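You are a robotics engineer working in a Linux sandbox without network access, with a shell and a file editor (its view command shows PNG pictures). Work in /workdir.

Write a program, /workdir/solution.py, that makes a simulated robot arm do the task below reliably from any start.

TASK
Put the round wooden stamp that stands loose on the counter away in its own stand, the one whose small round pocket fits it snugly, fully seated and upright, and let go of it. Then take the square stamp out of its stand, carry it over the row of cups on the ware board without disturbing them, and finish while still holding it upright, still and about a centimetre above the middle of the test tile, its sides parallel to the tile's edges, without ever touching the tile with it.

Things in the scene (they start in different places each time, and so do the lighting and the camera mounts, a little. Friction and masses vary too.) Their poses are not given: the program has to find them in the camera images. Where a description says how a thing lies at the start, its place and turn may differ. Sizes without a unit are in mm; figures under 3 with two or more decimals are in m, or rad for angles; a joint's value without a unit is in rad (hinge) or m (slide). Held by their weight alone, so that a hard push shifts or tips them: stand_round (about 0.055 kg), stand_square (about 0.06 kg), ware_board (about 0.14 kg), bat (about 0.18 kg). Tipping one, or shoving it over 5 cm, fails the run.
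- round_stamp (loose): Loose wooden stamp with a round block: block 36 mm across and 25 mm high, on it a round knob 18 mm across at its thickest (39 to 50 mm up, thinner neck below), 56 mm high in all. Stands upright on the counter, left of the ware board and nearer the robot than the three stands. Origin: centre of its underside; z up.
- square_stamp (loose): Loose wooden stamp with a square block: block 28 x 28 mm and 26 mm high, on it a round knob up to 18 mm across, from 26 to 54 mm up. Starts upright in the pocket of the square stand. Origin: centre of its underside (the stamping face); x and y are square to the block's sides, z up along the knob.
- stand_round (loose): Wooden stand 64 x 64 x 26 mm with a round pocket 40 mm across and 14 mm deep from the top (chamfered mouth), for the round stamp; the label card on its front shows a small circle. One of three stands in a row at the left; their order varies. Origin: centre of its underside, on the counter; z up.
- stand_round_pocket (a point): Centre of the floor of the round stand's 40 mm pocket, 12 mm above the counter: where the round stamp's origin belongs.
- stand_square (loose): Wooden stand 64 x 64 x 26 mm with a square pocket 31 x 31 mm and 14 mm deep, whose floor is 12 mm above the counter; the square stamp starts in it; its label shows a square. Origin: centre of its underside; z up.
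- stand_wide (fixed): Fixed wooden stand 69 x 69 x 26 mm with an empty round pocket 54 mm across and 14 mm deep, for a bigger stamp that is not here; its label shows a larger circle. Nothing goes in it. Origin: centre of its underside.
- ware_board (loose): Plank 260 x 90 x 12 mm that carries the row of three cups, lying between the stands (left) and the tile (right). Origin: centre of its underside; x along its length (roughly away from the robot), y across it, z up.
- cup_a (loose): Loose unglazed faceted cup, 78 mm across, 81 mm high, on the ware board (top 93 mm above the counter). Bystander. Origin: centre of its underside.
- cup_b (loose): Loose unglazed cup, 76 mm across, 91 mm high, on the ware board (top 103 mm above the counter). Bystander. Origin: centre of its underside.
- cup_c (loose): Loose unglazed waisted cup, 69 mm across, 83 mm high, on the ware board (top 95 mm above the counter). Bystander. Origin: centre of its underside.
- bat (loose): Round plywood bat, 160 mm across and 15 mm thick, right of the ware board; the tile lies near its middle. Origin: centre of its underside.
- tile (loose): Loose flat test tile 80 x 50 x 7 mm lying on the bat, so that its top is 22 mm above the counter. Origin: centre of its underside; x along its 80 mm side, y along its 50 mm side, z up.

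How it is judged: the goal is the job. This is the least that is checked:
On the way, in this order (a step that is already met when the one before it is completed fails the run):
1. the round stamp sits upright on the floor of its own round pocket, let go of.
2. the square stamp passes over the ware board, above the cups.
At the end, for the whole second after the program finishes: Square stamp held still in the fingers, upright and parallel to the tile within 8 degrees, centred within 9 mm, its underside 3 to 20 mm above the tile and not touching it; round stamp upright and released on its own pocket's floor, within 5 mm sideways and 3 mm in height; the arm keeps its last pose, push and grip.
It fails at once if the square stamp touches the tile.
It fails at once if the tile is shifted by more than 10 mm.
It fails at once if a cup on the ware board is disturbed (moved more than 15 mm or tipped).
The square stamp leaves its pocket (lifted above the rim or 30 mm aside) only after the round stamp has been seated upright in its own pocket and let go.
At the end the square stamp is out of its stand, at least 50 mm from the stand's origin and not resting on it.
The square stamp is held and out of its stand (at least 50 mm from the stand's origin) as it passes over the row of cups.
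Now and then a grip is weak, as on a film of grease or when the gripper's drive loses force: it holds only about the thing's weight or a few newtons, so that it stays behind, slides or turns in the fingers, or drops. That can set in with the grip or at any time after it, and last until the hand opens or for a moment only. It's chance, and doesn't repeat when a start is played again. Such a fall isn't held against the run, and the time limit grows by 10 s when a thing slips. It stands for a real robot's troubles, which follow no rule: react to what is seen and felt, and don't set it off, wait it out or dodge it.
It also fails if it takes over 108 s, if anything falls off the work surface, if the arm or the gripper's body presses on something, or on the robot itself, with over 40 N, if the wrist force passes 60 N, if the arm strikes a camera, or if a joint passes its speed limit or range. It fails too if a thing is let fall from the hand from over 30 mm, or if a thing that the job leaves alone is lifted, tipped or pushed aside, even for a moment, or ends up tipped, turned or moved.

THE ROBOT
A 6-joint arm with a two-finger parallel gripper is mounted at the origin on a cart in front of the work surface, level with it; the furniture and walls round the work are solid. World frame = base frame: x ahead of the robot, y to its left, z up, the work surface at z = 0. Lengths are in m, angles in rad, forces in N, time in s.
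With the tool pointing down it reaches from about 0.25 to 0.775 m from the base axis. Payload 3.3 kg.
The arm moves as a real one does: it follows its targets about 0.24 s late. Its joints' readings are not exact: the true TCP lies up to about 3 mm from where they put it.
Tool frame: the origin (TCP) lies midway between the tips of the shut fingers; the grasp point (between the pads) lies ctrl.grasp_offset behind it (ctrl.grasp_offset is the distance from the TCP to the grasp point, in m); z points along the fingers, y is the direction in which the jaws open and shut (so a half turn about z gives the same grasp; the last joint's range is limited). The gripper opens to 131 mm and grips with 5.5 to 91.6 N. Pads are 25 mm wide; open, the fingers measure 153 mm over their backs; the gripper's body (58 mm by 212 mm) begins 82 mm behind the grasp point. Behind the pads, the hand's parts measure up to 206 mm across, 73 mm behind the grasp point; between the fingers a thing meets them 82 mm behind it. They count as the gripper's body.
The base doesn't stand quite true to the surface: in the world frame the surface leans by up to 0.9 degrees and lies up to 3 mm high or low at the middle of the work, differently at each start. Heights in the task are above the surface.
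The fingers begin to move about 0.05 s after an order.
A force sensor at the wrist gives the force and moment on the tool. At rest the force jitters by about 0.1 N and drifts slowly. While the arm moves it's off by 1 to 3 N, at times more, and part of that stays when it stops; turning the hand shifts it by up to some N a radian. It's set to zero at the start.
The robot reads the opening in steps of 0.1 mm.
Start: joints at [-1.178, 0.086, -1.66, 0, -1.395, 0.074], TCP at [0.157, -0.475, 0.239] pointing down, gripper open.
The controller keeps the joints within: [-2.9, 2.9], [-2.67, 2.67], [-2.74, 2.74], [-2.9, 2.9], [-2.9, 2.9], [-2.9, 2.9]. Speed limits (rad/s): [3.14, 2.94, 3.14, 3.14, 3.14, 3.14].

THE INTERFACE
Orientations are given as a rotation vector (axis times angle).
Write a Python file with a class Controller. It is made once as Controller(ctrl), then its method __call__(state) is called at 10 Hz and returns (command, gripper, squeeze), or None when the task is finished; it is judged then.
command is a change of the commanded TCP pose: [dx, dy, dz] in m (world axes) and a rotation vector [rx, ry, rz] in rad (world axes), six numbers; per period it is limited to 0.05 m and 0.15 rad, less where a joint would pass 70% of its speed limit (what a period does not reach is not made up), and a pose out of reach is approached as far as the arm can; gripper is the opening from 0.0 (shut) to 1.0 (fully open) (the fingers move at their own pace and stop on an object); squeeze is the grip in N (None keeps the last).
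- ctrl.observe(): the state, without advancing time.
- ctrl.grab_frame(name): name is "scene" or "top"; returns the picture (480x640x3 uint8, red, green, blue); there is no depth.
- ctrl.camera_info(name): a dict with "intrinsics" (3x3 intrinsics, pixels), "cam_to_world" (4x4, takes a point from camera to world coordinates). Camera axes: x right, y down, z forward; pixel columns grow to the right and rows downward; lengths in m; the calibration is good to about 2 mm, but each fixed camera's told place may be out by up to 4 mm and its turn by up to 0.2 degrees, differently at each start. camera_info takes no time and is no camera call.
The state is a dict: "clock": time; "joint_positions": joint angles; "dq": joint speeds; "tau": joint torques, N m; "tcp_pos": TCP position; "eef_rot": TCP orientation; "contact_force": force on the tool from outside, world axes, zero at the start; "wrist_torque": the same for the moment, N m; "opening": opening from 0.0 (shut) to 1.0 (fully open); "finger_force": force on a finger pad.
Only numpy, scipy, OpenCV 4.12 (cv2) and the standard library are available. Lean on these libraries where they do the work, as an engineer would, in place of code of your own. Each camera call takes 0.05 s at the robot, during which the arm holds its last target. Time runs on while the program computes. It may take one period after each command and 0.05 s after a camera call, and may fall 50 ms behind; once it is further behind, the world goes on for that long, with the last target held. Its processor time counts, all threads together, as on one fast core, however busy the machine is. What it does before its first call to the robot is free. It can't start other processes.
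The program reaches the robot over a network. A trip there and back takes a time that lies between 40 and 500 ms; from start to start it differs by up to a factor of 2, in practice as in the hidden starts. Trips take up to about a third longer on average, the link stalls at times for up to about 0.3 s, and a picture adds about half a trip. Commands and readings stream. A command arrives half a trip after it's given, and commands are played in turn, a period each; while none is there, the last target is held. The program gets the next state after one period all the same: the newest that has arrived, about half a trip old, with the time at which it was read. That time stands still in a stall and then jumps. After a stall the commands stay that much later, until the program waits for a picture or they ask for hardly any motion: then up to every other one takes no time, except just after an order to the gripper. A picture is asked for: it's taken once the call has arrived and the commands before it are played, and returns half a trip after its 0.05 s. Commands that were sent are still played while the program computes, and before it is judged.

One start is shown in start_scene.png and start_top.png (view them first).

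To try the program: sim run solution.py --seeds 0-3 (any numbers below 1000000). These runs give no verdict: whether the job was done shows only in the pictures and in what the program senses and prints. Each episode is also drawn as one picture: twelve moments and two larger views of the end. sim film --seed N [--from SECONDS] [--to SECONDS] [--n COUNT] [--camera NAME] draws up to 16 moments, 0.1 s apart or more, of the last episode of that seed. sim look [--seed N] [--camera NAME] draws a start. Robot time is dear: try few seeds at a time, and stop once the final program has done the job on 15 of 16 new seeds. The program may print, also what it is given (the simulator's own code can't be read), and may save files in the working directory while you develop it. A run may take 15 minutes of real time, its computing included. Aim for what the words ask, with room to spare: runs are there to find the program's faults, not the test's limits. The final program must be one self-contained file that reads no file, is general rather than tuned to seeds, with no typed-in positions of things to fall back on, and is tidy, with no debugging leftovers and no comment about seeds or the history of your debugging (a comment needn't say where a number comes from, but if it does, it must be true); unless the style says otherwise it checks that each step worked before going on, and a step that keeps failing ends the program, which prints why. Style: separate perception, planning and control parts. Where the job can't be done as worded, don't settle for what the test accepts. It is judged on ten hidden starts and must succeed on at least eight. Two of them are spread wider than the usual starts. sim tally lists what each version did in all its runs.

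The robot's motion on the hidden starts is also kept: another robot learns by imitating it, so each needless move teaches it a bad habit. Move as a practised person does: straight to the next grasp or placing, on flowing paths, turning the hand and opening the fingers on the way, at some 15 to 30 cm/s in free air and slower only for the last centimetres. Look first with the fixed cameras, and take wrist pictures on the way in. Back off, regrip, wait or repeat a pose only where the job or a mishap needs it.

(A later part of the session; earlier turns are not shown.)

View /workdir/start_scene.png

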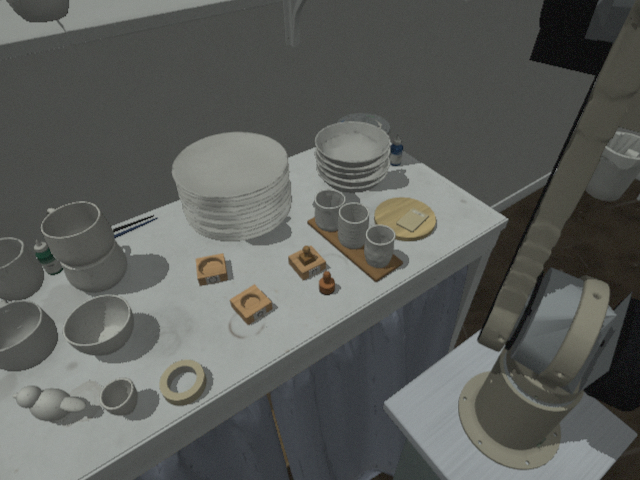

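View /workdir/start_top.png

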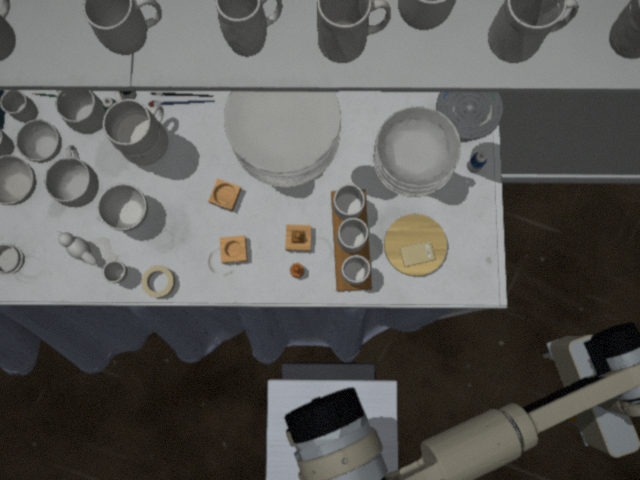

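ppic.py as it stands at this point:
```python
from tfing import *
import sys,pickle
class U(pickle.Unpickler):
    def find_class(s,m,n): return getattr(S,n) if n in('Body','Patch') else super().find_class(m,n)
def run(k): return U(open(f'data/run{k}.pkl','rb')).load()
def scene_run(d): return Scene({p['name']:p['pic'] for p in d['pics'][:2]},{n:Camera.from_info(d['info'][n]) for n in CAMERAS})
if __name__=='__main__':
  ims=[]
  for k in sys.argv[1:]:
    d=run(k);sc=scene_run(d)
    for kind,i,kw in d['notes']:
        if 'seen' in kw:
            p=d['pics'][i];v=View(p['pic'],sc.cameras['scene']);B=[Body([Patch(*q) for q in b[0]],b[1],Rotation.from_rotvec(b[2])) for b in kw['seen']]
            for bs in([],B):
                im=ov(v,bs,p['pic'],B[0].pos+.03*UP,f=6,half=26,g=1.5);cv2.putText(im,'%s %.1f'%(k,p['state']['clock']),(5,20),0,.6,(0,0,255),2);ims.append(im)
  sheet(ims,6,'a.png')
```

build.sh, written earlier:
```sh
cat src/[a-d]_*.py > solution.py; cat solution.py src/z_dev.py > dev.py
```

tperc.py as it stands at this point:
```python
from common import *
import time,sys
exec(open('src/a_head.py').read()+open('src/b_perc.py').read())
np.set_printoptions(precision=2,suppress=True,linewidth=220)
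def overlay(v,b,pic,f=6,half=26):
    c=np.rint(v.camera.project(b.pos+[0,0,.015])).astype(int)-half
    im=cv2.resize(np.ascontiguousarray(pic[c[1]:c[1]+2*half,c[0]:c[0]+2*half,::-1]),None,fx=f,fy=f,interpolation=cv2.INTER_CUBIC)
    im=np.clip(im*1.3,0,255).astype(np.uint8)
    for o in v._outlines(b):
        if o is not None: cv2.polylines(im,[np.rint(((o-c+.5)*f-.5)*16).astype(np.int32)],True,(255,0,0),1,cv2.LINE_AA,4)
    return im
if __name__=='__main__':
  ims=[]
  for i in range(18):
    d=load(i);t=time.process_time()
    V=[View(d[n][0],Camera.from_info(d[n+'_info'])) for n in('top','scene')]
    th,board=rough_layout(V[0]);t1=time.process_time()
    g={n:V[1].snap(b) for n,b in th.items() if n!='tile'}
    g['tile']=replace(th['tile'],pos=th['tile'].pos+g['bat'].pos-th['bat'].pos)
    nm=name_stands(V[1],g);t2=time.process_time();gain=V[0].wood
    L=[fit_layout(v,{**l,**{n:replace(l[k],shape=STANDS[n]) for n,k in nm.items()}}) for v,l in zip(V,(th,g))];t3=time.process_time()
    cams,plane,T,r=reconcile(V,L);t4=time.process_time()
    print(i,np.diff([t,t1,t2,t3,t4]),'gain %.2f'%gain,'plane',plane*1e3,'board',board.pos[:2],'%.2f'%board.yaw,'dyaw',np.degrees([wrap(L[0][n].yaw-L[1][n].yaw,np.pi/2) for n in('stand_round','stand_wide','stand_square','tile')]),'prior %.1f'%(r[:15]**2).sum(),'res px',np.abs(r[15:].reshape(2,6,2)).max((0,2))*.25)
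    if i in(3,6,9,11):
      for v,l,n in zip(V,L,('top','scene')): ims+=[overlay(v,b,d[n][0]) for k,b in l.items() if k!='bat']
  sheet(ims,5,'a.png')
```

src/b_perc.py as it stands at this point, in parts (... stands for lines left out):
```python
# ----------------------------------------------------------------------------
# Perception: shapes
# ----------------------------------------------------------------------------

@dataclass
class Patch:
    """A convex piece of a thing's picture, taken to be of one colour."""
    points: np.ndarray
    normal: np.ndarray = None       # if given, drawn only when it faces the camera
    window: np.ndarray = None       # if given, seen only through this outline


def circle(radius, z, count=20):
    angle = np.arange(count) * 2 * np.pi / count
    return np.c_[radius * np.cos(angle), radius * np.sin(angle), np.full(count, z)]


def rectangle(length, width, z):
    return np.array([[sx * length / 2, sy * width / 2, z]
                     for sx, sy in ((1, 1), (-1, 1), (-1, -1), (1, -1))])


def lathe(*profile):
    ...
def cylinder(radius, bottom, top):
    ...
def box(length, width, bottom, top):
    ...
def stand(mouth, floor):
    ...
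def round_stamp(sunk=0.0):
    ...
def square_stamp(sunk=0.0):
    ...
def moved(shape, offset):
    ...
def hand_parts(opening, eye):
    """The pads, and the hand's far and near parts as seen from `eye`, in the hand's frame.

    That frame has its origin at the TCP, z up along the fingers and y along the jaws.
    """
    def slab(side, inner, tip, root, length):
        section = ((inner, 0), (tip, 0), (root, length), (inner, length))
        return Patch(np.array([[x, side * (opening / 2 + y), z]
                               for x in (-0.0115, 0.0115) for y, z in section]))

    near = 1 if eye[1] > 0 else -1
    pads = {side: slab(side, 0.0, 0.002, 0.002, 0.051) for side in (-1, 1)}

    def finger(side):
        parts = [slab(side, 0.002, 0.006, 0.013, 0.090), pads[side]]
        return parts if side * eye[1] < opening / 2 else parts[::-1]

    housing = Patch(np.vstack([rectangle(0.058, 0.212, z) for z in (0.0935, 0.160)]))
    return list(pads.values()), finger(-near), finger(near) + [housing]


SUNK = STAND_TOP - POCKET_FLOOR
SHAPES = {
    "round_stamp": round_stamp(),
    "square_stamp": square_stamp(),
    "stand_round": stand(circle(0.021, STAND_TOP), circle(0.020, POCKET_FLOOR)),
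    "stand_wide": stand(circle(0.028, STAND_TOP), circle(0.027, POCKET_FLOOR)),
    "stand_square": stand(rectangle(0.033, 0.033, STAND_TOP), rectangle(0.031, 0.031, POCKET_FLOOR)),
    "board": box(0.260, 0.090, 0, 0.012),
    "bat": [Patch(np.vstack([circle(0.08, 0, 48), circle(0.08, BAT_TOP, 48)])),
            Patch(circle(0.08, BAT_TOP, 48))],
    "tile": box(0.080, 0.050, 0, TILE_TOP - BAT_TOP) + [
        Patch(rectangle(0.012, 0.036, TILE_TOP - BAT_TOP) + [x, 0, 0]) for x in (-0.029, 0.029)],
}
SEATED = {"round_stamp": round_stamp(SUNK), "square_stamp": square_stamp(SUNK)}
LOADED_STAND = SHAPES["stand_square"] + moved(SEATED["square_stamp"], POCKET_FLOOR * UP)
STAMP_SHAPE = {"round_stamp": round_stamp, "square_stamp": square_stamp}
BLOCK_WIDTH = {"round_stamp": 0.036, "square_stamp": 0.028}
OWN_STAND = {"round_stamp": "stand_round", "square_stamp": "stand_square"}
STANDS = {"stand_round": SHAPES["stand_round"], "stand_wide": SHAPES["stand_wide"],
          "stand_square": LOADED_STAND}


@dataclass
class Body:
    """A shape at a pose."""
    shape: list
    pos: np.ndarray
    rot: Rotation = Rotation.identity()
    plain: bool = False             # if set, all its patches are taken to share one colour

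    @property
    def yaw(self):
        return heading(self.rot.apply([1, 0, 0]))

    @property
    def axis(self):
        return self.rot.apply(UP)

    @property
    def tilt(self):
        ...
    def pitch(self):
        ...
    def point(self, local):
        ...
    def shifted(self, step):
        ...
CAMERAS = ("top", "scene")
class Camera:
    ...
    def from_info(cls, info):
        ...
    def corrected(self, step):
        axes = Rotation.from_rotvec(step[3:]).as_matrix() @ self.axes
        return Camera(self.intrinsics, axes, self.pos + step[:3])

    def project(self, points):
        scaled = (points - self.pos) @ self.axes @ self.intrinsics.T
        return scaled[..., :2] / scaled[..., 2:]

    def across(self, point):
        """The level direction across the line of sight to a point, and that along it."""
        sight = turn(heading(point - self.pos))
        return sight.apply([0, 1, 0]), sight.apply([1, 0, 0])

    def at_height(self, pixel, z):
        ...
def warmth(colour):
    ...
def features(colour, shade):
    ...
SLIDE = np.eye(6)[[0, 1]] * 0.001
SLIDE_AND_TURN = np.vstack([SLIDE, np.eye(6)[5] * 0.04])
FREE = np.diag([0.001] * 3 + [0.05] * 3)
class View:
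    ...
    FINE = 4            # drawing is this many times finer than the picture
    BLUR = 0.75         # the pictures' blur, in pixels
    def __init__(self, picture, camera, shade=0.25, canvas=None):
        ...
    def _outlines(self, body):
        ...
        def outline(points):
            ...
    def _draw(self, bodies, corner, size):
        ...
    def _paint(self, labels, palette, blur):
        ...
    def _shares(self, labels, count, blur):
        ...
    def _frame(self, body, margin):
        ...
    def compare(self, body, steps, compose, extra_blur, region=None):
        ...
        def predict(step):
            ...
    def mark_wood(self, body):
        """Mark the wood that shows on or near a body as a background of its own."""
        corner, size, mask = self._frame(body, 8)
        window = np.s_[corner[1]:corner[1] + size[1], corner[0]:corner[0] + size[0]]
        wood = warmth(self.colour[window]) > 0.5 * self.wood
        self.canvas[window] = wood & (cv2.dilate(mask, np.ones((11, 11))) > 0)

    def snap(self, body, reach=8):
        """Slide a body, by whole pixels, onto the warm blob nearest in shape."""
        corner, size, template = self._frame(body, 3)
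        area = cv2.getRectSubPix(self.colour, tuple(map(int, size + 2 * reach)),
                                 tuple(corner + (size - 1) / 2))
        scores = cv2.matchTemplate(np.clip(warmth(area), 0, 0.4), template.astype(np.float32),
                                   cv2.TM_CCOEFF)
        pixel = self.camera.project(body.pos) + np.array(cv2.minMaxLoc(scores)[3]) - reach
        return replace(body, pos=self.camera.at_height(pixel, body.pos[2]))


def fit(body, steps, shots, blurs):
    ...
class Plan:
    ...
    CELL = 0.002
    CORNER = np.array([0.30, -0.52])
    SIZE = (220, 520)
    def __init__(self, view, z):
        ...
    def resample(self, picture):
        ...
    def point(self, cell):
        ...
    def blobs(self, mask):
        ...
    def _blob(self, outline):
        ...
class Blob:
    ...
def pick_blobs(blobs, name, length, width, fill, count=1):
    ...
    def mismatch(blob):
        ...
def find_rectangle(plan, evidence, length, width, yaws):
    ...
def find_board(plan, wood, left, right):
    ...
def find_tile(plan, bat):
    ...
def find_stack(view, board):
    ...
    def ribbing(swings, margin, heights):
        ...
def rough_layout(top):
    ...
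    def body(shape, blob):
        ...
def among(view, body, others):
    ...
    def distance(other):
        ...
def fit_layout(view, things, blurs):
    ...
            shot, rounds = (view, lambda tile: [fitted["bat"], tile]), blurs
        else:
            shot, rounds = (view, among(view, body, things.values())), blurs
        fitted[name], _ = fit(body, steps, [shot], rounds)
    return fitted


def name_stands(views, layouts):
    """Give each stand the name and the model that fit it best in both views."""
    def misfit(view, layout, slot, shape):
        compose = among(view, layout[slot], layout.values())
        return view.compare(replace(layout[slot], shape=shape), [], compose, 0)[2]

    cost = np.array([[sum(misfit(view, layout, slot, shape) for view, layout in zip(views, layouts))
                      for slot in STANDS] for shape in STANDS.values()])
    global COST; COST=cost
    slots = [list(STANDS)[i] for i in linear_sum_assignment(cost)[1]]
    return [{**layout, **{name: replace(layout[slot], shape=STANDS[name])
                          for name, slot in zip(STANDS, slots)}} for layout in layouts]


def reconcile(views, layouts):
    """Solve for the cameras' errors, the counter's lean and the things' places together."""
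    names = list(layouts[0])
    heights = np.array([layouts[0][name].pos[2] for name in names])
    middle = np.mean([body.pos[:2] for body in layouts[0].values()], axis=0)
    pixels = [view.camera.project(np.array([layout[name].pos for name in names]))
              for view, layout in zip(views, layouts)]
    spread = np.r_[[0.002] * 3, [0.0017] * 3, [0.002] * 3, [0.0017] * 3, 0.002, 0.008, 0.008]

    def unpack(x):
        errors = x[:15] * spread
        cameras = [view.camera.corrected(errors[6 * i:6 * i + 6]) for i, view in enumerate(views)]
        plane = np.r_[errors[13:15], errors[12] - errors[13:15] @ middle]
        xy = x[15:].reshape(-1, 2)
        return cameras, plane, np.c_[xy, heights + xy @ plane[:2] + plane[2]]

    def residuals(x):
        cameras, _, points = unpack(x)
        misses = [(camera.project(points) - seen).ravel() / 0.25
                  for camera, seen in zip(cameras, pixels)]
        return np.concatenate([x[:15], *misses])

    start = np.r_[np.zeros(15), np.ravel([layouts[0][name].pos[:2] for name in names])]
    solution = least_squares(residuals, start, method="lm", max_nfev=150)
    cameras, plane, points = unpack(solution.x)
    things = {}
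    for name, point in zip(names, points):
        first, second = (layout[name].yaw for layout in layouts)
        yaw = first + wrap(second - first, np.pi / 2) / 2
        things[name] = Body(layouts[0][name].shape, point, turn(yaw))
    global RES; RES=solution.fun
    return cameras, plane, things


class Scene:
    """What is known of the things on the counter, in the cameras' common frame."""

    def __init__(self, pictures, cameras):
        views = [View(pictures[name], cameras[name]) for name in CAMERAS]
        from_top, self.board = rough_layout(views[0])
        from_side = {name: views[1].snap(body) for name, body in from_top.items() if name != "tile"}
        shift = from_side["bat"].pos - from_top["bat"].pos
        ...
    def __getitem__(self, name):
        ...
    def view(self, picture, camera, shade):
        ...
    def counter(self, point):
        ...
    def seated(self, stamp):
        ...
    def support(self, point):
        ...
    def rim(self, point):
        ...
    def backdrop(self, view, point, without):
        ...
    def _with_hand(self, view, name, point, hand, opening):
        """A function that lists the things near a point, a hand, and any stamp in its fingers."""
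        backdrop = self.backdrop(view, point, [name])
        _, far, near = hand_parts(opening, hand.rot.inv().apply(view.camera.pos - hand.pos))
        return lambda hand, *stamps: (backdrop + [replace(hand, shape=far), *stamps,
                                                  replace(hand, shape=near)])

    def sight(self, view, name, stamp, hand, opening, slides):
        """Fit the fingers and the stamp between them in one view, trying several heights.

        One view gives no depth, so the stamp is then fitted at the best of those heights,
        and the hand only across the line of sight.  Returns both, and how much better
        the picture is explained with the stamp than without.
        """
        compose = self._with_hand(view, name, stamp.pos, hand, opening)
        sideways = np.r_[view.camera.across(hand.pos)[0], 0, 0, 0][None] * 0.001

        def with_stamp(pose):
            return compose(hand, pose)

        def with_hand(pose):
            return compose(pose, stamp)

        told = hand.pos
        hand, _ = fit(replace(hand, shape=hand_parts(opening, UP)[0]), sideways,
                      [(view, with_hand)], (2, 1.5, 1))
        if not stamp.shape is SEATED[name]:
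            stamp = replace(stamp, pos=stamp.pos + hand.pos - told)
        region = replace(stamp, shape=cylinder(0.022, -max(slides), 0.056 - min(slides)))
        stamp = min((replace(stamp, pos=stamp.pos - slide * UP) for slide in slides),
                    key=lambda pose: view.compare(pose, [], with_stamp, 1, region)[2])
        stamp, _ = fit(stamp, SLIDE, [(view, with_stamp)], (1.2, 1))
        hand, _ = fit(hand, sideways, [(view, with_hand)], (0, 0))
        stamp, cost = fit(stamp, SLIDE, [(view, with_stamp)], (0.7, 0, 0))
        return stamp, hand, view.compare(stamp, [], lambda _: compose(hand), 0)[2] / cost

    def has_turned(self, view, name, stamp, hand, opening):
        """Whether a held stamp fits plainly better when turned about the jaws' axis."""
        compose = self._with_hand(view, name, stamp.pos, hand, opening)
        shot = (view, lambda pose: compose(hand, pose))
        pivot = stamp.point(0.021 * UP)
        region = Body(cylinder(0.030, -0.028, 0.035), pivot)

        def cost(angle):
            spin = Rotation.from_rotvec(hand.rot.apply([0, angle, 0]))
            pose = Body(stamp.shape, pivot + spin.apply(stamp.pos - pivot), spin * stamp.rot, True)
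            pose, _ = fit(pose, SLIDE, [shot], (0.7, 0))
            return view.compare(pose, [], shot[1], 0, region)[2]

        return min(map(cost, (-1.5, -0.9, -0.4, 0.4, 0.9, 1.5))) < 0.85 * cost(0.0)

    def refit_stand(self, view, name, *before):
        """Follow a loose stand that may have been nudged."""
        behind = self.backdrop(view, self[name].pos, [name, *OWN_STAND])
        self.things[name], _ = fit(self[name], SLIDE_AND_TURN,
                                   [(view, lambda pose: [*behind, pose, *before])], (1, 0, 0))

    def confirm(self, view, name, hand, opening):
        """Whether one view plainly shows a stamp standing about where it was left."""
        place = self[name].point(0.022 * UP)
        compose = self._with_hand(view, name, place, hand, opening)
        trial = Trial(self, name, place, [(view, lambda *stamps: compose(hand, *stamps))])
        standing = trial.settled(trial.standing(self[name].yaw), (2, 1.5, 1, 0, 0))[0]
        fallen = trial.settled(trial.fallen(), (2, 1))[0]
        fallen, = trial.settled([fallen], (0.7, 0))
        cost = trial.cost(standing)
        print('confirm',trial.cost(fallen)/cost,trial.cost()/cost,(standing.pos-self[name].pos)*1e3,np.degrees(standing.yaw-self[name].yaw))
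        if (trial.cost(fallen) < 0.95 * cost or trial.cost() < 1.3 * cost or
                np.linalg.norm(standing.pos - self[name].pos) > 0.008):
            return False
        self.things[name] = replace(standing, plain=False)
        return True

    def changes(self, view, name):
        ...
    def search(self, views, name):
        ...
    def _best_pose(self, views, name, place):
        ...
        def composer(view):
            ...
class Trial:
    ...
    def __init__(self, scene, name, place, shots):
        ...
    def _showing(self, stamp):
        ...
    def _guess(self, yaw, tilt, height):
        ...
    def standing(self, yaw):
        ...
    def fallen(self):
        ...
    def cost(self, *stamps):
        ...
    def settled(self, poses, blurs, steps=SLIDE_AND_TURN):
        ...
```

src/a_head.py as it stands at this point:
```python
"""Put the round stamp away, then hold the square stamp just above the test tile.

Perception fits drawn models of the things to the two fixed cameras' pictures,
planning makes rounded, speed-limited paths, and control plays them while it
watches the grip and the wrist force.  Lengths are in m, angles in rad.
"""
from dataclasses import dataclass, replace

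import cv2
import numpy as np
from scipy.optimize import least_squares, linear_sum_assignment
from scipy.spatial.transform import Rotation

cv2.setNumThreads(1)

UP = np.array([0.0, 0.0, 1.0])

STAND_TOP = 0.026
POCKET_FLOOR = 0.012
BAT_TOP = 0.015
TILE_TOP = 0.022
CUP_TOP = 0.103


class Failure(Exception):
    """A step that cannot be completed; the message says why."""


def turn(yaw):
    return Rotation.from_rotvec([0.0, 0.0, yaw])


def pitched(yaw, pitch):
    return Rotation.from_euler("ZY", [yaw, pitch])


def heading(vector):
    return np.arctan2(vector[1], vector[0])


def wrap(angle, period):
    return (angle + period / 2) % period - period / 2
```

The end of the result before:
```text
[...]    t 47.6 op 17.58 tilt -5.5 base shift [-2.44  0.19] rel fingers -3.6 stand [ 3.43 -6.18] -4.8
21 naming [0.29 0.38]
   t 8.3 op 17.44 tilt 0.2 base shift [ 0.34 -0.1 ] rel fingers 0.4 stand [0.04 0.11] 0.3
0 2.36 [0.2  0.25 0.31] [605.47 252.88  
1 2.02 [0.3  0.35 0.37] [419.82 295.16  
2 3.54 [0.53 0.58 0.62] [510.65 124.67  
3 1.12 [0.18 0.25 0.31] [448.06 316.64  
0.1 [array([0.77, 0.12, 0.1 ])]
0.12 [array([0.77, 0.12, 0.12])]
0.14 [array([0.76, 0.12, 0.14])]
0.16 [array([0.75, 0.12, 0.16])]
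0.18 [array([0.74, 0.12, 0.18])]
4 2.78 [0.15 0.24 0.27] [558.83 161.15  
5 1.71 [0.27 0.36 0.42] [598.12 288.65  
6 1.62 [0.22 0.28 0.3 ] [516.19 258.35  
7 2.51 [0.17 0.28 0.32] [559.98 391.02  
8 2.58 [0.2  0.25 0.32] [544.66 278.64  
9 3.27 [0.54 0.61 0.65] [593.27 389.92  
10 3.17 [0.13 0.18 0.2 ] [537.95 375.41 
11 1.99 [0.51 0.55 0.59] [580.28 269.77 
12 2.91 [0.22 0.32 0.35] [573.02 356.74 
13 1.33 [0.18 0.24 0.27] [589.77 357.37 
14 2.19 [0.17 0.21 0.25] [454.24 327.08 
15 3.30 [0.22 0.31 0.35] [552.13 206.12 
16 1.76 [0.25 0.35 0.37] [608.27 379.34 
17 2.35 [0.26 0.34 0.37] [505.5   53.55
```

```bash
cd /workdir && cat > tname.py <<'E'
from ppic import *
ims=[]
for k in (20,9,11,'s2',10):
    if k=='s2': d=load(2);P={n:d[n][0] for n in CAMERAS};sc=scene_of(d)
    else: d=run(k);sc=scene_run(d);P={p['name']:p['pic'] for p in d['pics'][:2]}
    print(k,S.COST)
    for c in CAMERAS:
        v=View(P[c],sc.cameras[c])
        for n in STANDS: ims.append(ov(v,[],P[c],sc[n].pos+.015*UP,f=6,half=24,g=1.3))
sheet(ims,6,'a.png')
E
python3 tname.py
```

View /workdir/pics/a.png

```text
20 [[0.19 0.21 0.27]
 [0.2  0.21 0.31]
 [0.19 0.23 0.2 ]]
9 [[0.14 0.24 0.29]
 [0.09 0.26 0.36]
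 [0.17 0.27 0.21]]
11 [[0.18 0.15 0.25]
 [0.17 0.19 0.32]
 [0.21 0.18 0.19]]
s2 [[0.12 0.24 0.26]
 [0.14 0.31 0.24]
 [0.14 0.17 0.29]]
10 [[0.08 0.06 0.04]
 [0.12 0.04 0.07]
 [0.05 0.08 0.07]]
```

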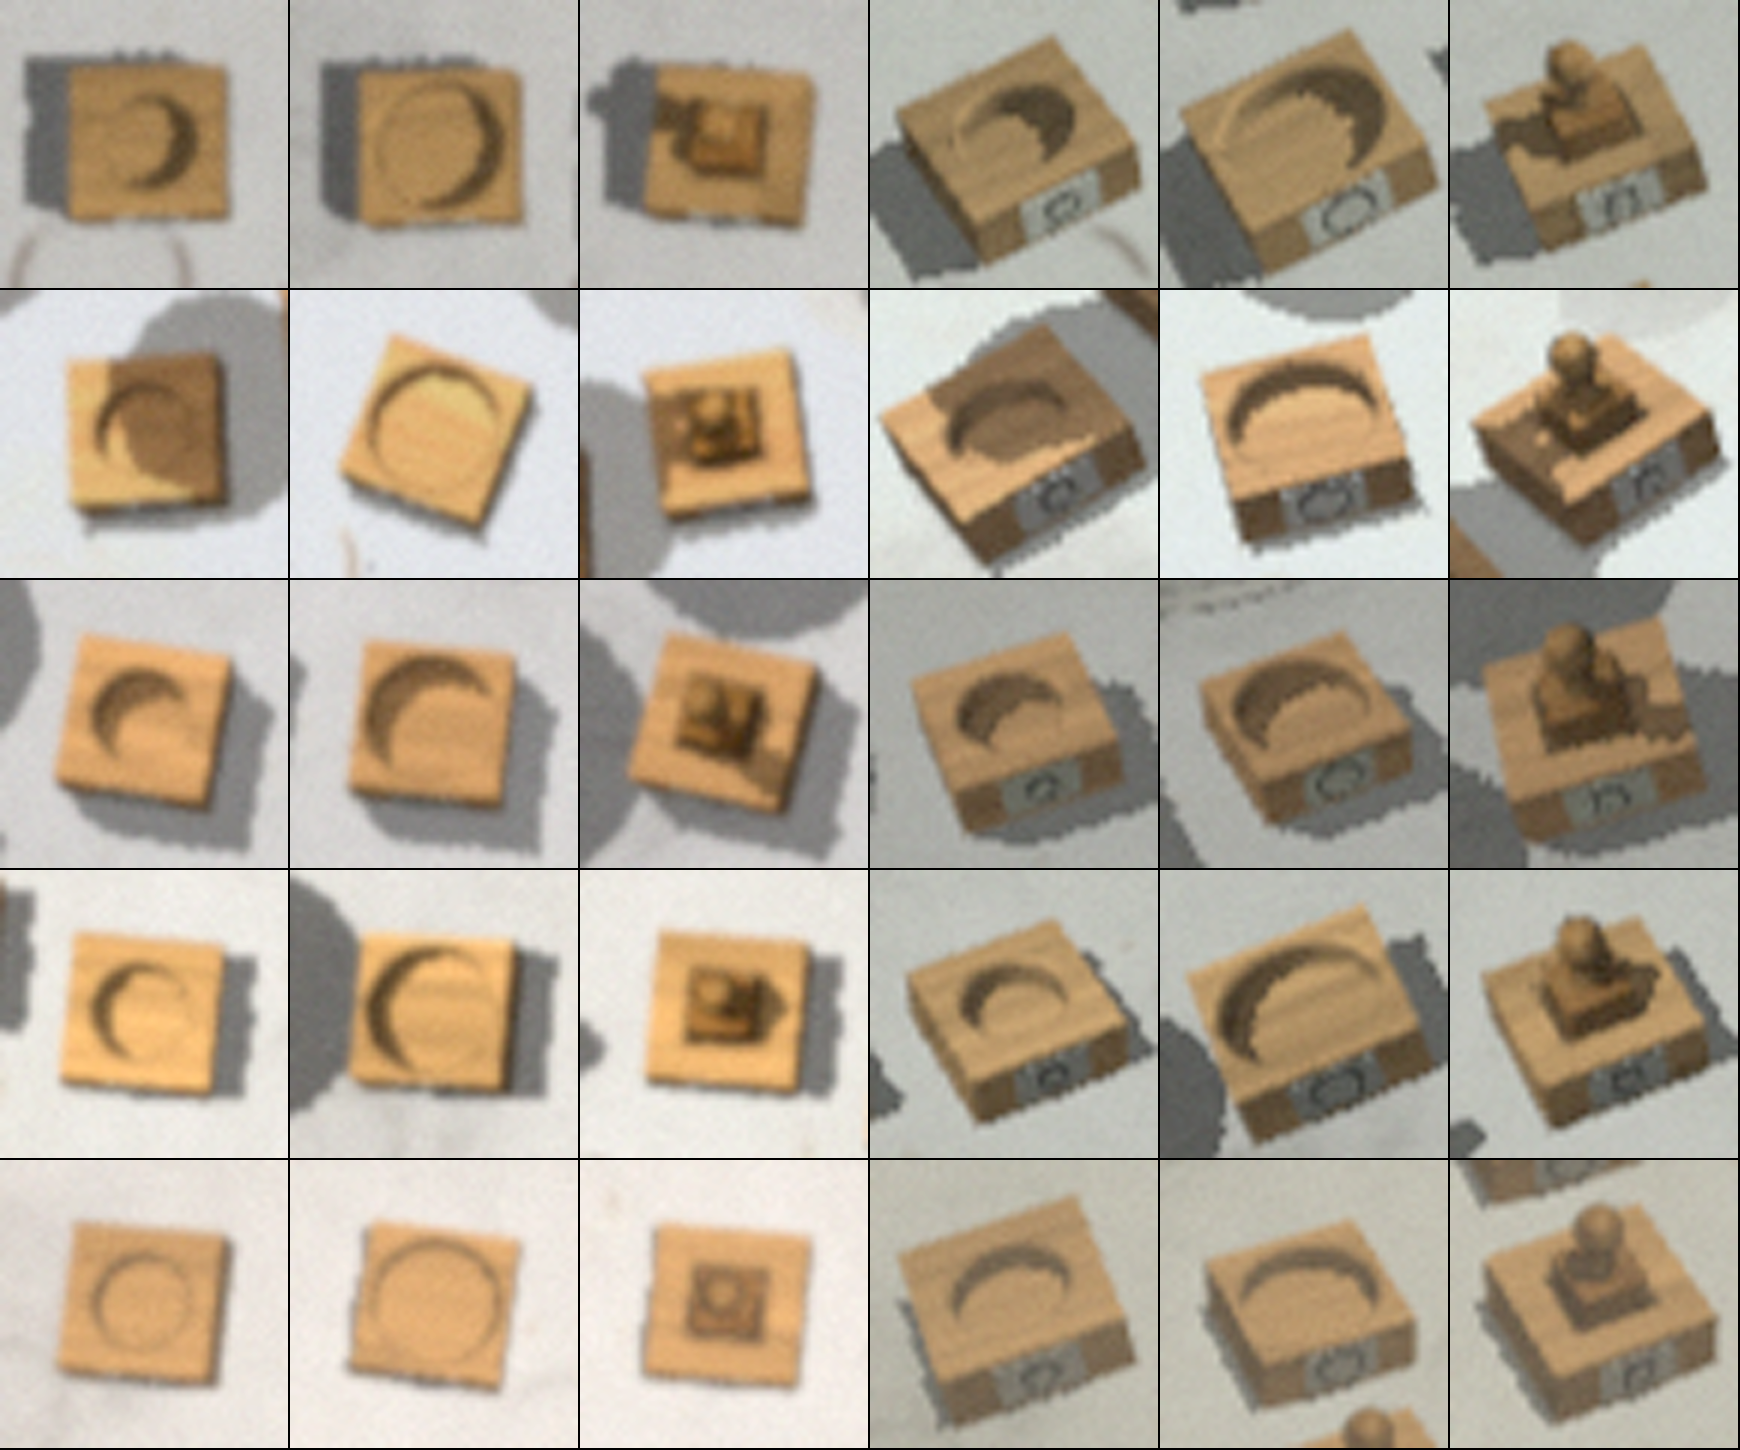

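```bash
cd /workdir && python3 - <<'E'
import re
p='src/b_perc.py';s=open(p).read()
a=s.index('def name_stands');b=s.index('def reconcile')
s=s[:a]+'''def name_stands(views, layouts):
    """Tell the stands apart: one holds a stamp, and the other two differ in their pockets."""
    def misfit(slot, shape):
        return sum(view.compare(replace(layout[slot], shape=shape), [],
                                among(view, layout[slot], layout.values()), 0)[2]
                   for view, layout in zip(views, layouts))

    def emptiness(slot):
        costs = {name: misfit(slot, shape) for name, shape in STANDS.items()}
        return costs["stand_square"] - min(costs["stand_round"], costs["stand_wide"])

    def wideness(slot):
        return sum(view.mouth_edge(layout[slot], WIDE_MOUTH) - view.mouth_edge(layout[slot], ROUND_MOUTH)
                   for view, layout in zip(views, layouts))

    loaded, *empty = sorted(STANDS, key=emptiness)
    slots = dict(zip(("stand_round", "stand_wide"), sorted(empty, key=wideness)), stand_square=loaded)
    DEBUG(sorted(map(emptiness,STANDS)),sorted(map(wideness,empty)))
    return [{**layout, **{name: replace(layout[slot], shape=STANDS[name])
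                          for name, slot in slots.items()}} for layout in layouts]


'''+s[b:]
s=s.replace('''    def snap(self''','''    def mouth_edge(self, holder, radius):
        """How much darker a stand's top is just inside a circle than just outside it."""
        rings = np.array([holder.point(circle(radius + side, STAND_TOP, 60)) for side in (0.002, -0.002)])
        pixels = self.camera.project(rings).astype(np.float32)
        outside, inside = np.log(cv2.remap(self.colour, pixels, None, cv2.INTER_LINEAR).sum(-1) + 0.2)
        return np.mean(outside - inside)

    def snap(self''')
s=s.replace('''SUNK = STAND_TOP - POCKET_FLOOR
''','''SUNK = STAND_TOP - POCKET_FLOOR
ROUND_MOUTH, WIDE_MOUTH = 0.021, 0.028      # the round pockets' radii at their chamfers
''').replace('stand(circle(0.021,','stand(circle(ROUND_MOUTH,').replace('stand(circle(0.028,','stand(circle(WIDE_MOUTH,')
s=s.replace("    global RES; RES=solution.fun\n","")
open(p,'w').write(s)
p='src/a_head.py';s=open(p).read();open(p,'w').write(s.replace(', linear_sum_assignment',''))
E
sh build.sh; cat > tn2.py <<'E'
from ppic import *
S.DEBUG=lambda a,b:print(np.array(a),np.array(b),end=' ')
for k in range(7):print('s',k,scene_of(load(k))['stand_round'].pos*1e3)
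for k in range(7,22):print(k,scene_run(run(k))['stand_round'].pos*1e3)
E
python3 tn2.py
```

```text
[-0.08  0.03  0.03] [-0.25  0.33] s 0 [605.47 252.88   1.59]
[-0.06  0.02  0.04] [-0.32  0.36] s 1 [419.82 295.16   0.7 ]
[-0.07  0.02  0.06] [-0.33  0.54] s 2 [510.65 124.67  -1.05]
[-0.09  0.03  0.05] [-0.32  0.33] s 3 [448.06 316.64  -0.16]
[-0.07  0.04  0.06] [-0.29  0.42] s 4 [558.83 161.15  -0.53]
[-0.1   0.05  0.06] [-0.34  0.48] s 5 [598.12 288.65   1.25]
[-0.06  0.03  0.03] [-0.29  0.37] s 6 [516.19 258.35   0.73]
[-0.11  0.05  0.07] [-0.34  0.35] 7 [559.95 390.99   2.78]
[-0.09  0.03  0.04] [-0.28  0.31] 8 [544.64 278.67  -0.09]
[-0.08  0.03  0.08] [-0.33  0.5 ] 9 [593.21 389.91  -2.47]
[-0.03  0.03  0.03] [-0.17  0.21] 10 [537.96 375.43   2.24]
[-0.06  0.03  0.04] [-0.41  0.4 ] 11 [580.39 269.7   -1.47]
[-0.08  0.05  0.07] [-0.32  0.42] 12 [573.06 356.71  -1.34]
[-0.05  0.04  0.04] [-0.17  0.29] 13 [589.84 357.38   0.02]
[-0.06  0.02  0.03] [-0.22  0.26] 14 [454.25 327.07  -0.35]
[-0.09  0.04  0.07] [-0.29  0.4 ] 15 [552.1  206.08   1.76]
[-0.07  0.06  0.06] [-0.4   0.47] 16 [608.19 379.3   -0.5 ]
[-0.08  0.03  0.07] [-0.26  0.43] 17 [505.44  53.54   0.38]
[-0.08  0.03  0.03] [-0.22  0.4 ] 18 [520.54 213.81   1.24]
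[-0.06  0.03  0.04] [-0.2   0.31] 19 [541.06 263.77   0.59]
[-0.07  0.01  0.02] [-0.31  0.49] 20 [501.36 255.49  -1.03]
[-0.05  0.05  0.05] [-0.36  0.44] 21 [533.64 412.12  -0.78]
```

```bash
cd /workdir && python3 - <<'E'
p='src/b_perc.py';s=open(p).read()
s=s.replace("    DEBUG(sorted(map(emptiness,STANDS)),sorted(map(wideness,empty)))\n","")
a=s.index('    def sight(');b=s.index('    def has_turned')
s=s[:a]+'''    def sight(self, view, name, stamp, hand, opening, slides):
        """Fit the fingers and the stamp between them in one view, trying several heights.

        One view gives no depth, so the stamp is fitted from the best of those heights and
        then placed at its expected one, and the hand is fitted only across the line of sight.
        """
        compose = self._with_hand(view, name, stamp.pos, hand, opening)
        across, along = view.camera.level_axes(hand.pos)
        sideways = np.r_[0.001 * across, 0, 0, 0][None]
        slide_and_lean = np.vstack([SLIDE, np.r_[0, 0, 0, 0.04 * along]])
        told, expected = hand, stamp

        def with_stamp(pose):
            return compose(hand, pose)

        def with_hand(pose):
            return compose(pose, stamp)

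        hand, _ = fit(replace(hand, shape=hand_parts(opening, UP)[0]), sideways,
                      [(view, with_hand)], (2, 1.5, 1))
        if stamp.shape is not SEATED[name]:
            stamp = replace(stamp, pos=stamp.pos + hand.pos - told.pos)
        region = replace(stamp, shape=cylinder(0.022, -max(slides), 0.056 - min(slides)))
        stamp = min((replace(stamp, pos=stamp.pos - slide * UP) for slide in slides),
                    key=lambda pose: view.compare(pose, [], with_stamp, 1, region)[2])
        stamp, _ = fit(stamp, SLIDE, [(view, with_stamp)], (1.2, 1))
        hand, _ = fit(hand, sideways, [(view, with_hand)], (0, 0))
        stamp, cost = fit(stamp, slide_and_lean, [(view, with_stamp)], (1, 0.7, 0, 0, 0))
        return Sighting(
            stamp, hand, view.camera.at_height(view.camera.project(stamp.pos), expected.pos[2]),
            lean=abs((stamp.rot * expected.rot.inv()).as_rotvec() @ along),
            clarity=view.compare(stamp, [], lambda _: compose(hand), 0)[2] / cost)

'''+s[b:]
s=s.replace('''class Scene:
''','''@dataclass
class Sighting:
    """A stamp between the fingers, as one view shows it."""
    stamp: Body
    hand: Body
    base: np.ndarray    # its origin, if that is at the expected height
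    lean: float         # across the line of sight
    clarity: float      # how much better the picture is explained with it than without


class Scene:
''')
s=s.replace("def across(self, point)","def level_axes(self, point)")
a=s.index('    def has_turned');b=s.index('    def confirm')
s=s[:a]+'''    def has_turned(self, view, name, seen, opening):
        """Whether a held stamp fits plainly better when turned about the jaws' axis."""
        stamp, hand = seen.stamp, seen.hand
        compose = self._with_hand(view, name, stamp.pos, hand, opening)
        shot = (view, lambda pose: compose(hand, pose))
        pivot = stamp.point(0.021 * UP)
        region = Body(cylinder(0.030, -0.028, 0.035), pivot)

        def cost(angle):
            spin = Rotation.from_rotvec(hand.rot.apply([0, angle, 0]))
            pose = Body(stamp.shape, pivot + spin.apply(stamp.pos - pivot), spin * stamp.rot, True)
            pose, _ = fit(pose, SLIDE, [shot], (0.7, 0))
            return view.compare(pose, [], shot[1], 0, region)[2]

        return min(map(cost, (-1.5, -0.9, -0.4, 0.4, 0.9, 1.5))) < 0.85 * cost(0.0)

    def refit_stand(self, view, name, stamp, hand, opening):
        """Follow a loose stand that may have been nudged, behind the hand and a stamp."""
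        behind = self.backdrop(view, self[name].pos, [name, *OWN_STAND])
        _, far, near = hand_parts(opening, hand.rot.inv().apply(view.camera.pos - hand.pos))
        before = [replace(hand, shape=far), stamp, replace(hand, shape=near)]
        self.things[name], _ = fit(self[name], SLIDE_AND_TURN,
                                   [(view, lambda pose: [*behind, pose, *before])], (2, 2, 1, 0, 0))

'''+s[b:]
s='\n'.join(l for l in s.split('\n') if not l.strip().startswith("print('"))
open(p,'w').write(s)
E
sh build.sh; cat > theld.py <<'E'
from ppic import *
import time
for k in sys.argv[1:]:
    d=run(k);sc=scene_run(d)
    for kind,i,kw in d['notes']:
        if kind in('held','seated'):
            p=d['pics'][i];v=sc.view(p['pic'],'scene',.5);h=hand_of(p['state']);h.pos=h.pos+p['bias'];op=p['state']['opening']*.131
            if kind=='held' and 'h' not in kw: continue
            n='square_stamp' if .022<op<.03 else 'round_stamp'
            t=time.process_time();was=sc['stand_round'].pos
            if kind=='seated': sc.refit_stand(v,'stand_round',sc.seated(n),h,op)
            g=sc.seated(n) if kind=='seated' else Body(SHAPES[n],h.point(kw['h']/1e3),h.rot)
            s=sc.sight(v,n,g,h,op,(-.014,-.007,0) if kind=='seated' else (0,.005,.01))
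            if kind=='held' and n=='round_stamp': sc.refit_stand(v,'stand_round',s.stamp,s.hand,op)
            A=np.array(v.camera.level_axes(g.pos))
            print(k,'%-6s %-6s op %.1f c %.2f lean %4.1f'%(kind,n[:6],op*1e3,s.clarity,np.degrees(s.lean)),A@(s.base-g.pos)*1e3,'stand',A@(sc['stand_round'].pos-was)*1e3,end=' ')
            if n=='square_stamp': print(sc.has_turned(v,n,s,op),end=' ')
            print('%.2f'%(time.process_time()-t))
E
python3 theld.py 7 8 9 10 11 12 13 14 15 16 17 18 19 20 21
```

```text
7 held   round_ op 17.3 c 5.02 lean  2.7 [-0.28  3.32] stand [-0.28 -0.15] 1.34
7 seated round_ op 40.0 c 3.18 lean  0.3 [1.1 1.2] stand [-0.29  0.11] 1.32
7 held   square op 26.8 c 3.74 lean  2.6 [0.62 3.07] stand [0. 0.] False 0.55
8 held   round_ op 17.3 c 4.16 lean  2.5 [-1.58  0.55] stand [-0.24 -0.09] 1.92
8 seated round_ op 40.0 c 3.18 lean  5.0 [5.13 0.55] stand [1.04 0.29] 2.01
8 held   square op 26.8 c 6.93 lean  5.2 [1.83 1.4 ] stand [0. 0.] False 0.71
9 held   round_ op 17.3 c 6.03 lean  1.2 [0.07 8.16] stand [0.54 0.08] 1.76
9 seated round_ op 40.0 c 3.25 lean  1.9 [ 0.09 -0.13] stand [ 0.31 -0.25] 1.81
9 held   square op 26.8 c 3.47 lean  4.4 [-4.02 -0.37] stand [0. 0.] False 0.62
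10 held   round_ op 17.3 c 4.20 lean  0.2 [-1.35  0.89] stand [-0.13 -0.45] 0.33
10 seated round_ op 40.0 c 2.99 lean  2.5 [-0.68  1.84] stand [-0.05  0.06] 0.38
10 held   square op 26.9 c 6.57 lean  5.1 [-2.74  4.77] stand [0. 0.] False 0.34
11 held   round_ op 17.3 c 2.99 lean  1.3 [-4.97 -0.58] stand [ 0.4  -0.01] 1.33
11 seated round_ op 40.0 c 2.77 lean  0.6 [0.64 1.27] stand [0.19 0.23] 1.31
11 held   square op 26.7 c 3.98 lean  1.9 [-4.21 -1.04] stand [0. 0.] False 0.54
12 held   round_ op 17.3 c 3.41 lean  2.5 [-1.53  0.55] stand [-0.49  0.18] 0.29
12 seated round_ op 40.0 c 3.27 lean  0.3 [ 1.47 -0.05] stand [0.98 1.2 ] 0.29
12 held   square op 26.8 c 3.39 lean  2.6 [-1.74 -1.75] stand [0. 0.] False 0.37
13 held   round_ op 17.3 c 3.92 lean  3.7 [0.57 2.36] stand [-0.13 -0.15] 0.40
13 seated round_ op 40.0 c 3.17 lean  0.0 [0.79 0.18] stand [-0.09  0.02] 0.44
13 held   square op 26.8 c 3.80 lean  2.1 [0.85 3.69] stand [0. 0.] False 0.25
14 held   round_ op 17.3 c 1.84 lean  1.9 [-1.77  2.28] stand [-0.1  -0.23] 1.44
14 seated round_ op 40.0 c 1.37 lean  6.0 [4.67 0.52] stand [-0.29  0.09] 1.29
14 held   square op 26.9 c 5.42 lean  2.9 [ 3.17 -4.95] stand [0. 0.] True 0.56
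15 held   round_ op 17.4 c 4.34 lean  1.7 [-5.45 -0.05] stand [0.15 0.04] 1.29
15 seated round_ op 40.0 c 3.47 lean  1.6 [0.7  1.28] stand [-0.04 -0.15] 2.30
15 held   square op 28.1 c 2.70 lean  1.7 [ 2.08 -3.36] stand [0. 0.] False 0.77
16 held   round_ op 17.4 c 3.95 lean  0.3 [-2.9   3.64] stand [-0.1  -0.03] 0.33
16 seated round_ op 40.0 c 2.72 lean  0.1 [ 1.17 -0.68] stand [0.03 0.03] 0.32
16 held   square op 28.6 c 3.11 lean  2.7 [-2.18 -1.94] stand [0. 0.] False 0.40
17 held   round_ op 17.4 c 3.24 lean  0.7 [1.42 1.54] stand [ 0.34 -0.09] 0.38
17 seated round_ op 40.0 c 1.94 lean  1.7 [-0.19 -0.49] stand [-0.44 -1.03] 0.30
17 held   square op 26.9 c 3.59 lean  2.1 [-3.24  2.92] stand [0. 0.] False 0.31
18 held   round_ op 17.4 c 2.76 lean  4.3 [-5.25 -1.23] stand [0.32 0.32] 1.34
18 seated round_ op 40.0 c 3.08 lean  2.6 [2.11 0.2 ] stand [-0.14  0.  ] 1.48
18 held   round_ op 17.4 c 3.15 lean  2.7 [-0.29  2.35] stand [-0.5  -0.23] 1.45
18 seated round_ op 40.0 c 3.44 lean  1.4 [ 0.81 -0.07] stand [ 0.  -0.1] 1.12
18 held   round_ op 17.4 c 4.00 lean  1.0 [-0.4   3.99] stand [-0.39  0.05] 0.97
18 seated round_ op 40.0 c 3.15 lean  1.8 [1.7  1.47] stand [-0.11 -0.19] 0.97
18 held   round_ op 17.4 c 3.52 lean  0.0 [0.22 2.1 ] stand [-0.23 -0.18] 1.09
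18 seated round_ op 40.0 c 2.59 lean  1.6 [ 1.39 -1.04] stand [0.07 0.27] 1.45
18 held   square op 26.9 c 4.85 lean  0.5 [ 1.31 -5.55] stand [0. 0.] False 0.41
19 held   round_ op 17.4 c 3.12 lean  0.6 [-0.3  -0.84] stand [-0.48 -0.03] 0.66
19 seated round_ op 40.0 c 2.78 lean  2.3 [2.32 1.8 ] stand [-0.28 -0.41] 0.88
19 held   square op 26.9 c 2.59 lean  2.6 [2.45 1.  ] stand [0. 0.] False 0.28
20 held   round_ op 17.9 c 2.83 lean  4.7 [-3.43  3.08] stand [-0.23 -0.16] 2.27
20 held   round_ op 19.4 c 2.09 lean 13.9 [10.28  1.56] stand [ 3.18 -3.46] 2.22
20 seated round_ op 39.8 c 1.81 lean  6.6 [-2.18 11.94] stand [ 2.67 -0.87] 2.43
20 held   round_ op 17.4 c 2.81 lean  2.1 [-0.7   0.16] stand [ 3.72 -0.66] 2.18
20 held   round_ op 17.6 c 3.73 lean  7.2 [-3.77  4.47] stand [-1.39 -0.9 ] 2.19
21 held   round_ op 17.4 c 4.31 lean  1.1 [-1.6   2.94] stand [0.05 0.06] 1.56
21 seated round_ op 40.0 c 2.72 lean  0.7 [ 2.02 -0.05] stand [-0.26  0.01] 1.44
21 held   square op 26.9 c 4.82 lean  4.5 [-0.38  1.81] stand [0. 0.] False 0.48
```

```bash
cd /workdir && python3 - <<'E'
p='src/b_perc.py';s=open(p).read()
s=s.replace('''        slide_and_lean = np.vstack([SLIDE, np.r_[0, 0, 0, 0.04 * along]])
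''','')
s=s.replace('''        stamp, cost = fit(stamp, slide_and_lean, [(view, with_stamp)], (1, 0.7, 0, 0, 0))
''','''        if stamp.shape is SHAPES["round_stamp"]:
            # Held by its knob, it can be jammed with its base swung towards one finger.
            swing = np.r_[0.0014 * across, 0.0014 / 0.045 * along]
            stamp, _ = fit(stamp, np.vstack([SLIDE, swing]), [(view, with_stamp)], (1.2, 1, 1, 0.7, 0, 0))
        else:
            stamp, _ = fit(stamp, SLIDE, [(view, with_stamp)], (0.7, 0, 0))
        without, cost = (view.compare(stamp, [], parts, 0)[2]
                         for parts in (lambda _: compose(hand), with_stamp))
''').replace("clarity=view.compare(stamp, [], lambda _: compose(hand), 0)[2] / cost)","clarity=without / cost)")
open(p,'w').write(s)
E
sh build.sh; export OPENBLAS_NUM_THREADS=1; python3 theld.py 7 8 9 10 11 12 13 14 15 16 17 18 19 20 21
```

```text
7 held   round_ op 17.3 c 4.99 lean  2.3 [-0.47  3.29] stand [-0.32 -0.18] 0.42
7 seated round_ op 40.0 c 3.17 lean  0.0 [1.34 1.27] stand [-0.25  0.1 ] 0.33
7 held   square op 26.8 c 3.78 lean  0.0 [-0.05  3.1 ] stand [0. 0.] False 0.33
8 held   round_ op 17.3 c 4.09 lean  1.9 [-1.86  0.48] stand [-0.23 -0.09] 0.56
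8 seated round_ op 40.0 c 3.23 lean  0.0 [1.26 0.24] stand [0.99 0.22] 0.45
8 held   square op 26.8 c 6.49 lean  0.0 [2.87 1.03] stand [0. 0.] False 0.37
9 held   round_ op 17.3 c 6.11 lean  0.2 [-0.55  8.18] stand [0.47 0.05] 0.42
9 seated round_ op 40.0 c 3.45 lean  0.0 [-1.12 -0.13] stand [ 0.38 -0.23] 0.30
9 held   square op 26.8 c 3.44 lean  0.0 [-1.74 -0.46] stand [0. 0.] False 0.29
10 held   round_ op 17.3 c 4.17 lean  0.1 [-1.2   0.99] stand [-0.1  -0.45] 0.28
10 seated round_ op 40.0 c 3.12 lean  0.0 [1.22 1.89] stand [0.   0.03] 0.22
10 held   square op 26.9 c 6.44 lean  0.0 [-1.42  4.73] stand [0. 0.] False 0.33
11 held   round_ op 17.3 c 3.04 lean  0.7 [-5.34 -0.71] stand [0.4 0. ] 0.46
11 seated round_ op 40.0 c 2.77 lean  0.0 [0.18 1.18] stand [0.23 0.26] 0.42
11 held   square op 26.7 c 3.81 lean  0.0 [-3.31 -1.23] stand [0. 0.] False 0.35
12 held   round_ op 17.3 c 3.42 lean  2.9 [-1.32  0.63] stand [-0.46  0.23] 0.28
12 seated round_ op 40.0 c 3.26 lean  0.0 [ 1.19 -0.14] stand [0.93 1.22] 0.22
12 held   square op 26.8 c 3.49 lean  0.0 [ 0.38 -1.55] stand [0. 0.] False 0.30
13 held   round_ op 17.3 c 3.95 lean  3.4 [0.45 2.31] stand [-0.17 -0.24] 0.31
13 seated round_ op 40.0 c 3.18 lean  0.0 [0.66 0.17] stand [0.09 0.04] 0.21
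13 held   square op 26.8 c 3.68 lean  0.0 [-0.53  3.84] stand [0. 0.] False 0.29
14 held   round_ op 17.3 c 1.85 lean  0.0 [-1.03  2.12] stand [-0.09 -0.22] 0.34
14 seated round_ op 40.0 c 1.33 lean  0.0 [0.84 0.19] stand [-0.35  0.11] 0.22
14 held   square op 26.9 c 5.34 lean  0.0 [ 2.37 -5.06] stand [0. 0.] True 0.31
15 held   round_ op 17.4 c 4.32 lean  1.4 [-5.37 -0.13] stand [0.17 0.04] 0.32
15 seated round_ op 40.0 c 3.63 lean  0.0 [-0.44  1.2 ] stand [-0.05 -0.12] 0.34
15 held   square op 28.1 c 2.73 lean  0.0 [ 1.14 -3.06] stand [0. 0.] False 0.34
16 held   round_ op 17.4 c 3.98 lean  0.3 [-2.9   3.68] stand [-0.09 -0.03] 0.22
16 seated round_ op 40.0 c 2.70 lean  0.0 [ 1.25 -0.71] stand [0.01 0.06] 0.22
16 held   square op 28.6 c 2.94 lean  0.0 [-0.21 -2.1 ] stand [0. 0.] False 0.22
17 held   round_ op 17.4 c 3.23 lean  2.7 [1.92 2.38] stand [ 0.33 -0.09] 0.23
17 seated round_ op 40.0 c 1.92 lean  0.0 [-1.19 -0.57] stand [-0.48 -1.03] 0.18
17 held   square op 26.9 c 3.51 lean  0.0 [-1.84  2.81] stand [0. 0.] False 0.26
18 held   round_ op 17.4 c 2.81 lean  0.0 [-2.83 -1.22] stand [0.26 0.35] 0.32
18 seated round_ op 40.0 c 2.95 lean  0.0 [0.26 0.25] stand [-0.08 -0.04] 0.26
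18 held   round_ op 17.4 c 3.21 lean  0.5 [0.97 2.41] stand [-0.58 -0.36] 0.33
18 seated round_ op 40.0 c 3.41 lean  0.0 [ 0.03 -0.01] stand [-0.    0.01] 0.26
18 held   round_ op 17.4 c 4.07 lean  0.8 [0.21 3.97] stand [-0.34  0.15] 0.35
18 seated round_ op 40.0 c 3.22 lean  0.0 [0.35 1.37] stand [-0.1  -0.22] 0.25
18 held   round_ op 17.4 c 3.57 lean  1.1 [0.65 2.13] stand [-0.23 -0.19] 0.34
18 seated round_ op 40.0 c 2.47 lean  0.0 [ 0.19 -1.22] stand [0.11 0.27] 0.26
18 held   square op 26.9 c 4.84 lean  0.0 [ 0.91 -5.62] stand [0. 0.] False 0.29
19 held   round_ op 17.4 c 3.12 lean  0.7 [-0.22 -0.83] stand [-0.52 -0.03] 0.30
19 seated round_ op 40.0 c 2.69 lean  0.0 [0.86 1.43] stand [-0.31 -0.07] 0.27
19 held   square op 26.9 c 2.48 lean  0.0 [ 0.8  -0.09] stand [0. 0.] False 0.35
20 held   round_ op 17.9 c 2.86 lean  6.5 [-2.75  3.51] stand [-0.23 -0.18] 0.36
20 held   round_ op 19.4 c 2.52 lean 15.9 [11.98  2.16] stand [ 2.6  -4.39] 0.46
20 seated round_ op 39.8 c 1.73 lean  0.0 [ 3.5  12.23] stand [ 2.66 -0.39] 0.34
20 held   round_ op 17.4 c 2.73 lean  1.4 [-0.93  0.07] stand [ 3.98 -0.03] 0.49
20 held   round_ op 17.6 c 3.63 lean  6.3 [-3.23  4.6 ] stand [-1.19 -1.38] 0.54
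21 held   round_ op 17.4 c 4.30 lean  1.0 [-1.48  3.01] stand [0.04 0.06] 0.45
21 seated round_ op 40.0 c 2.71 lean  0.0 [1.61 0.07] stand [-0.27 -0.01] 0.34
21 held   square op 26.9 c 4.49 lean  0.0 [1.26 2.05] stand [0. 0.] False 0.42
```

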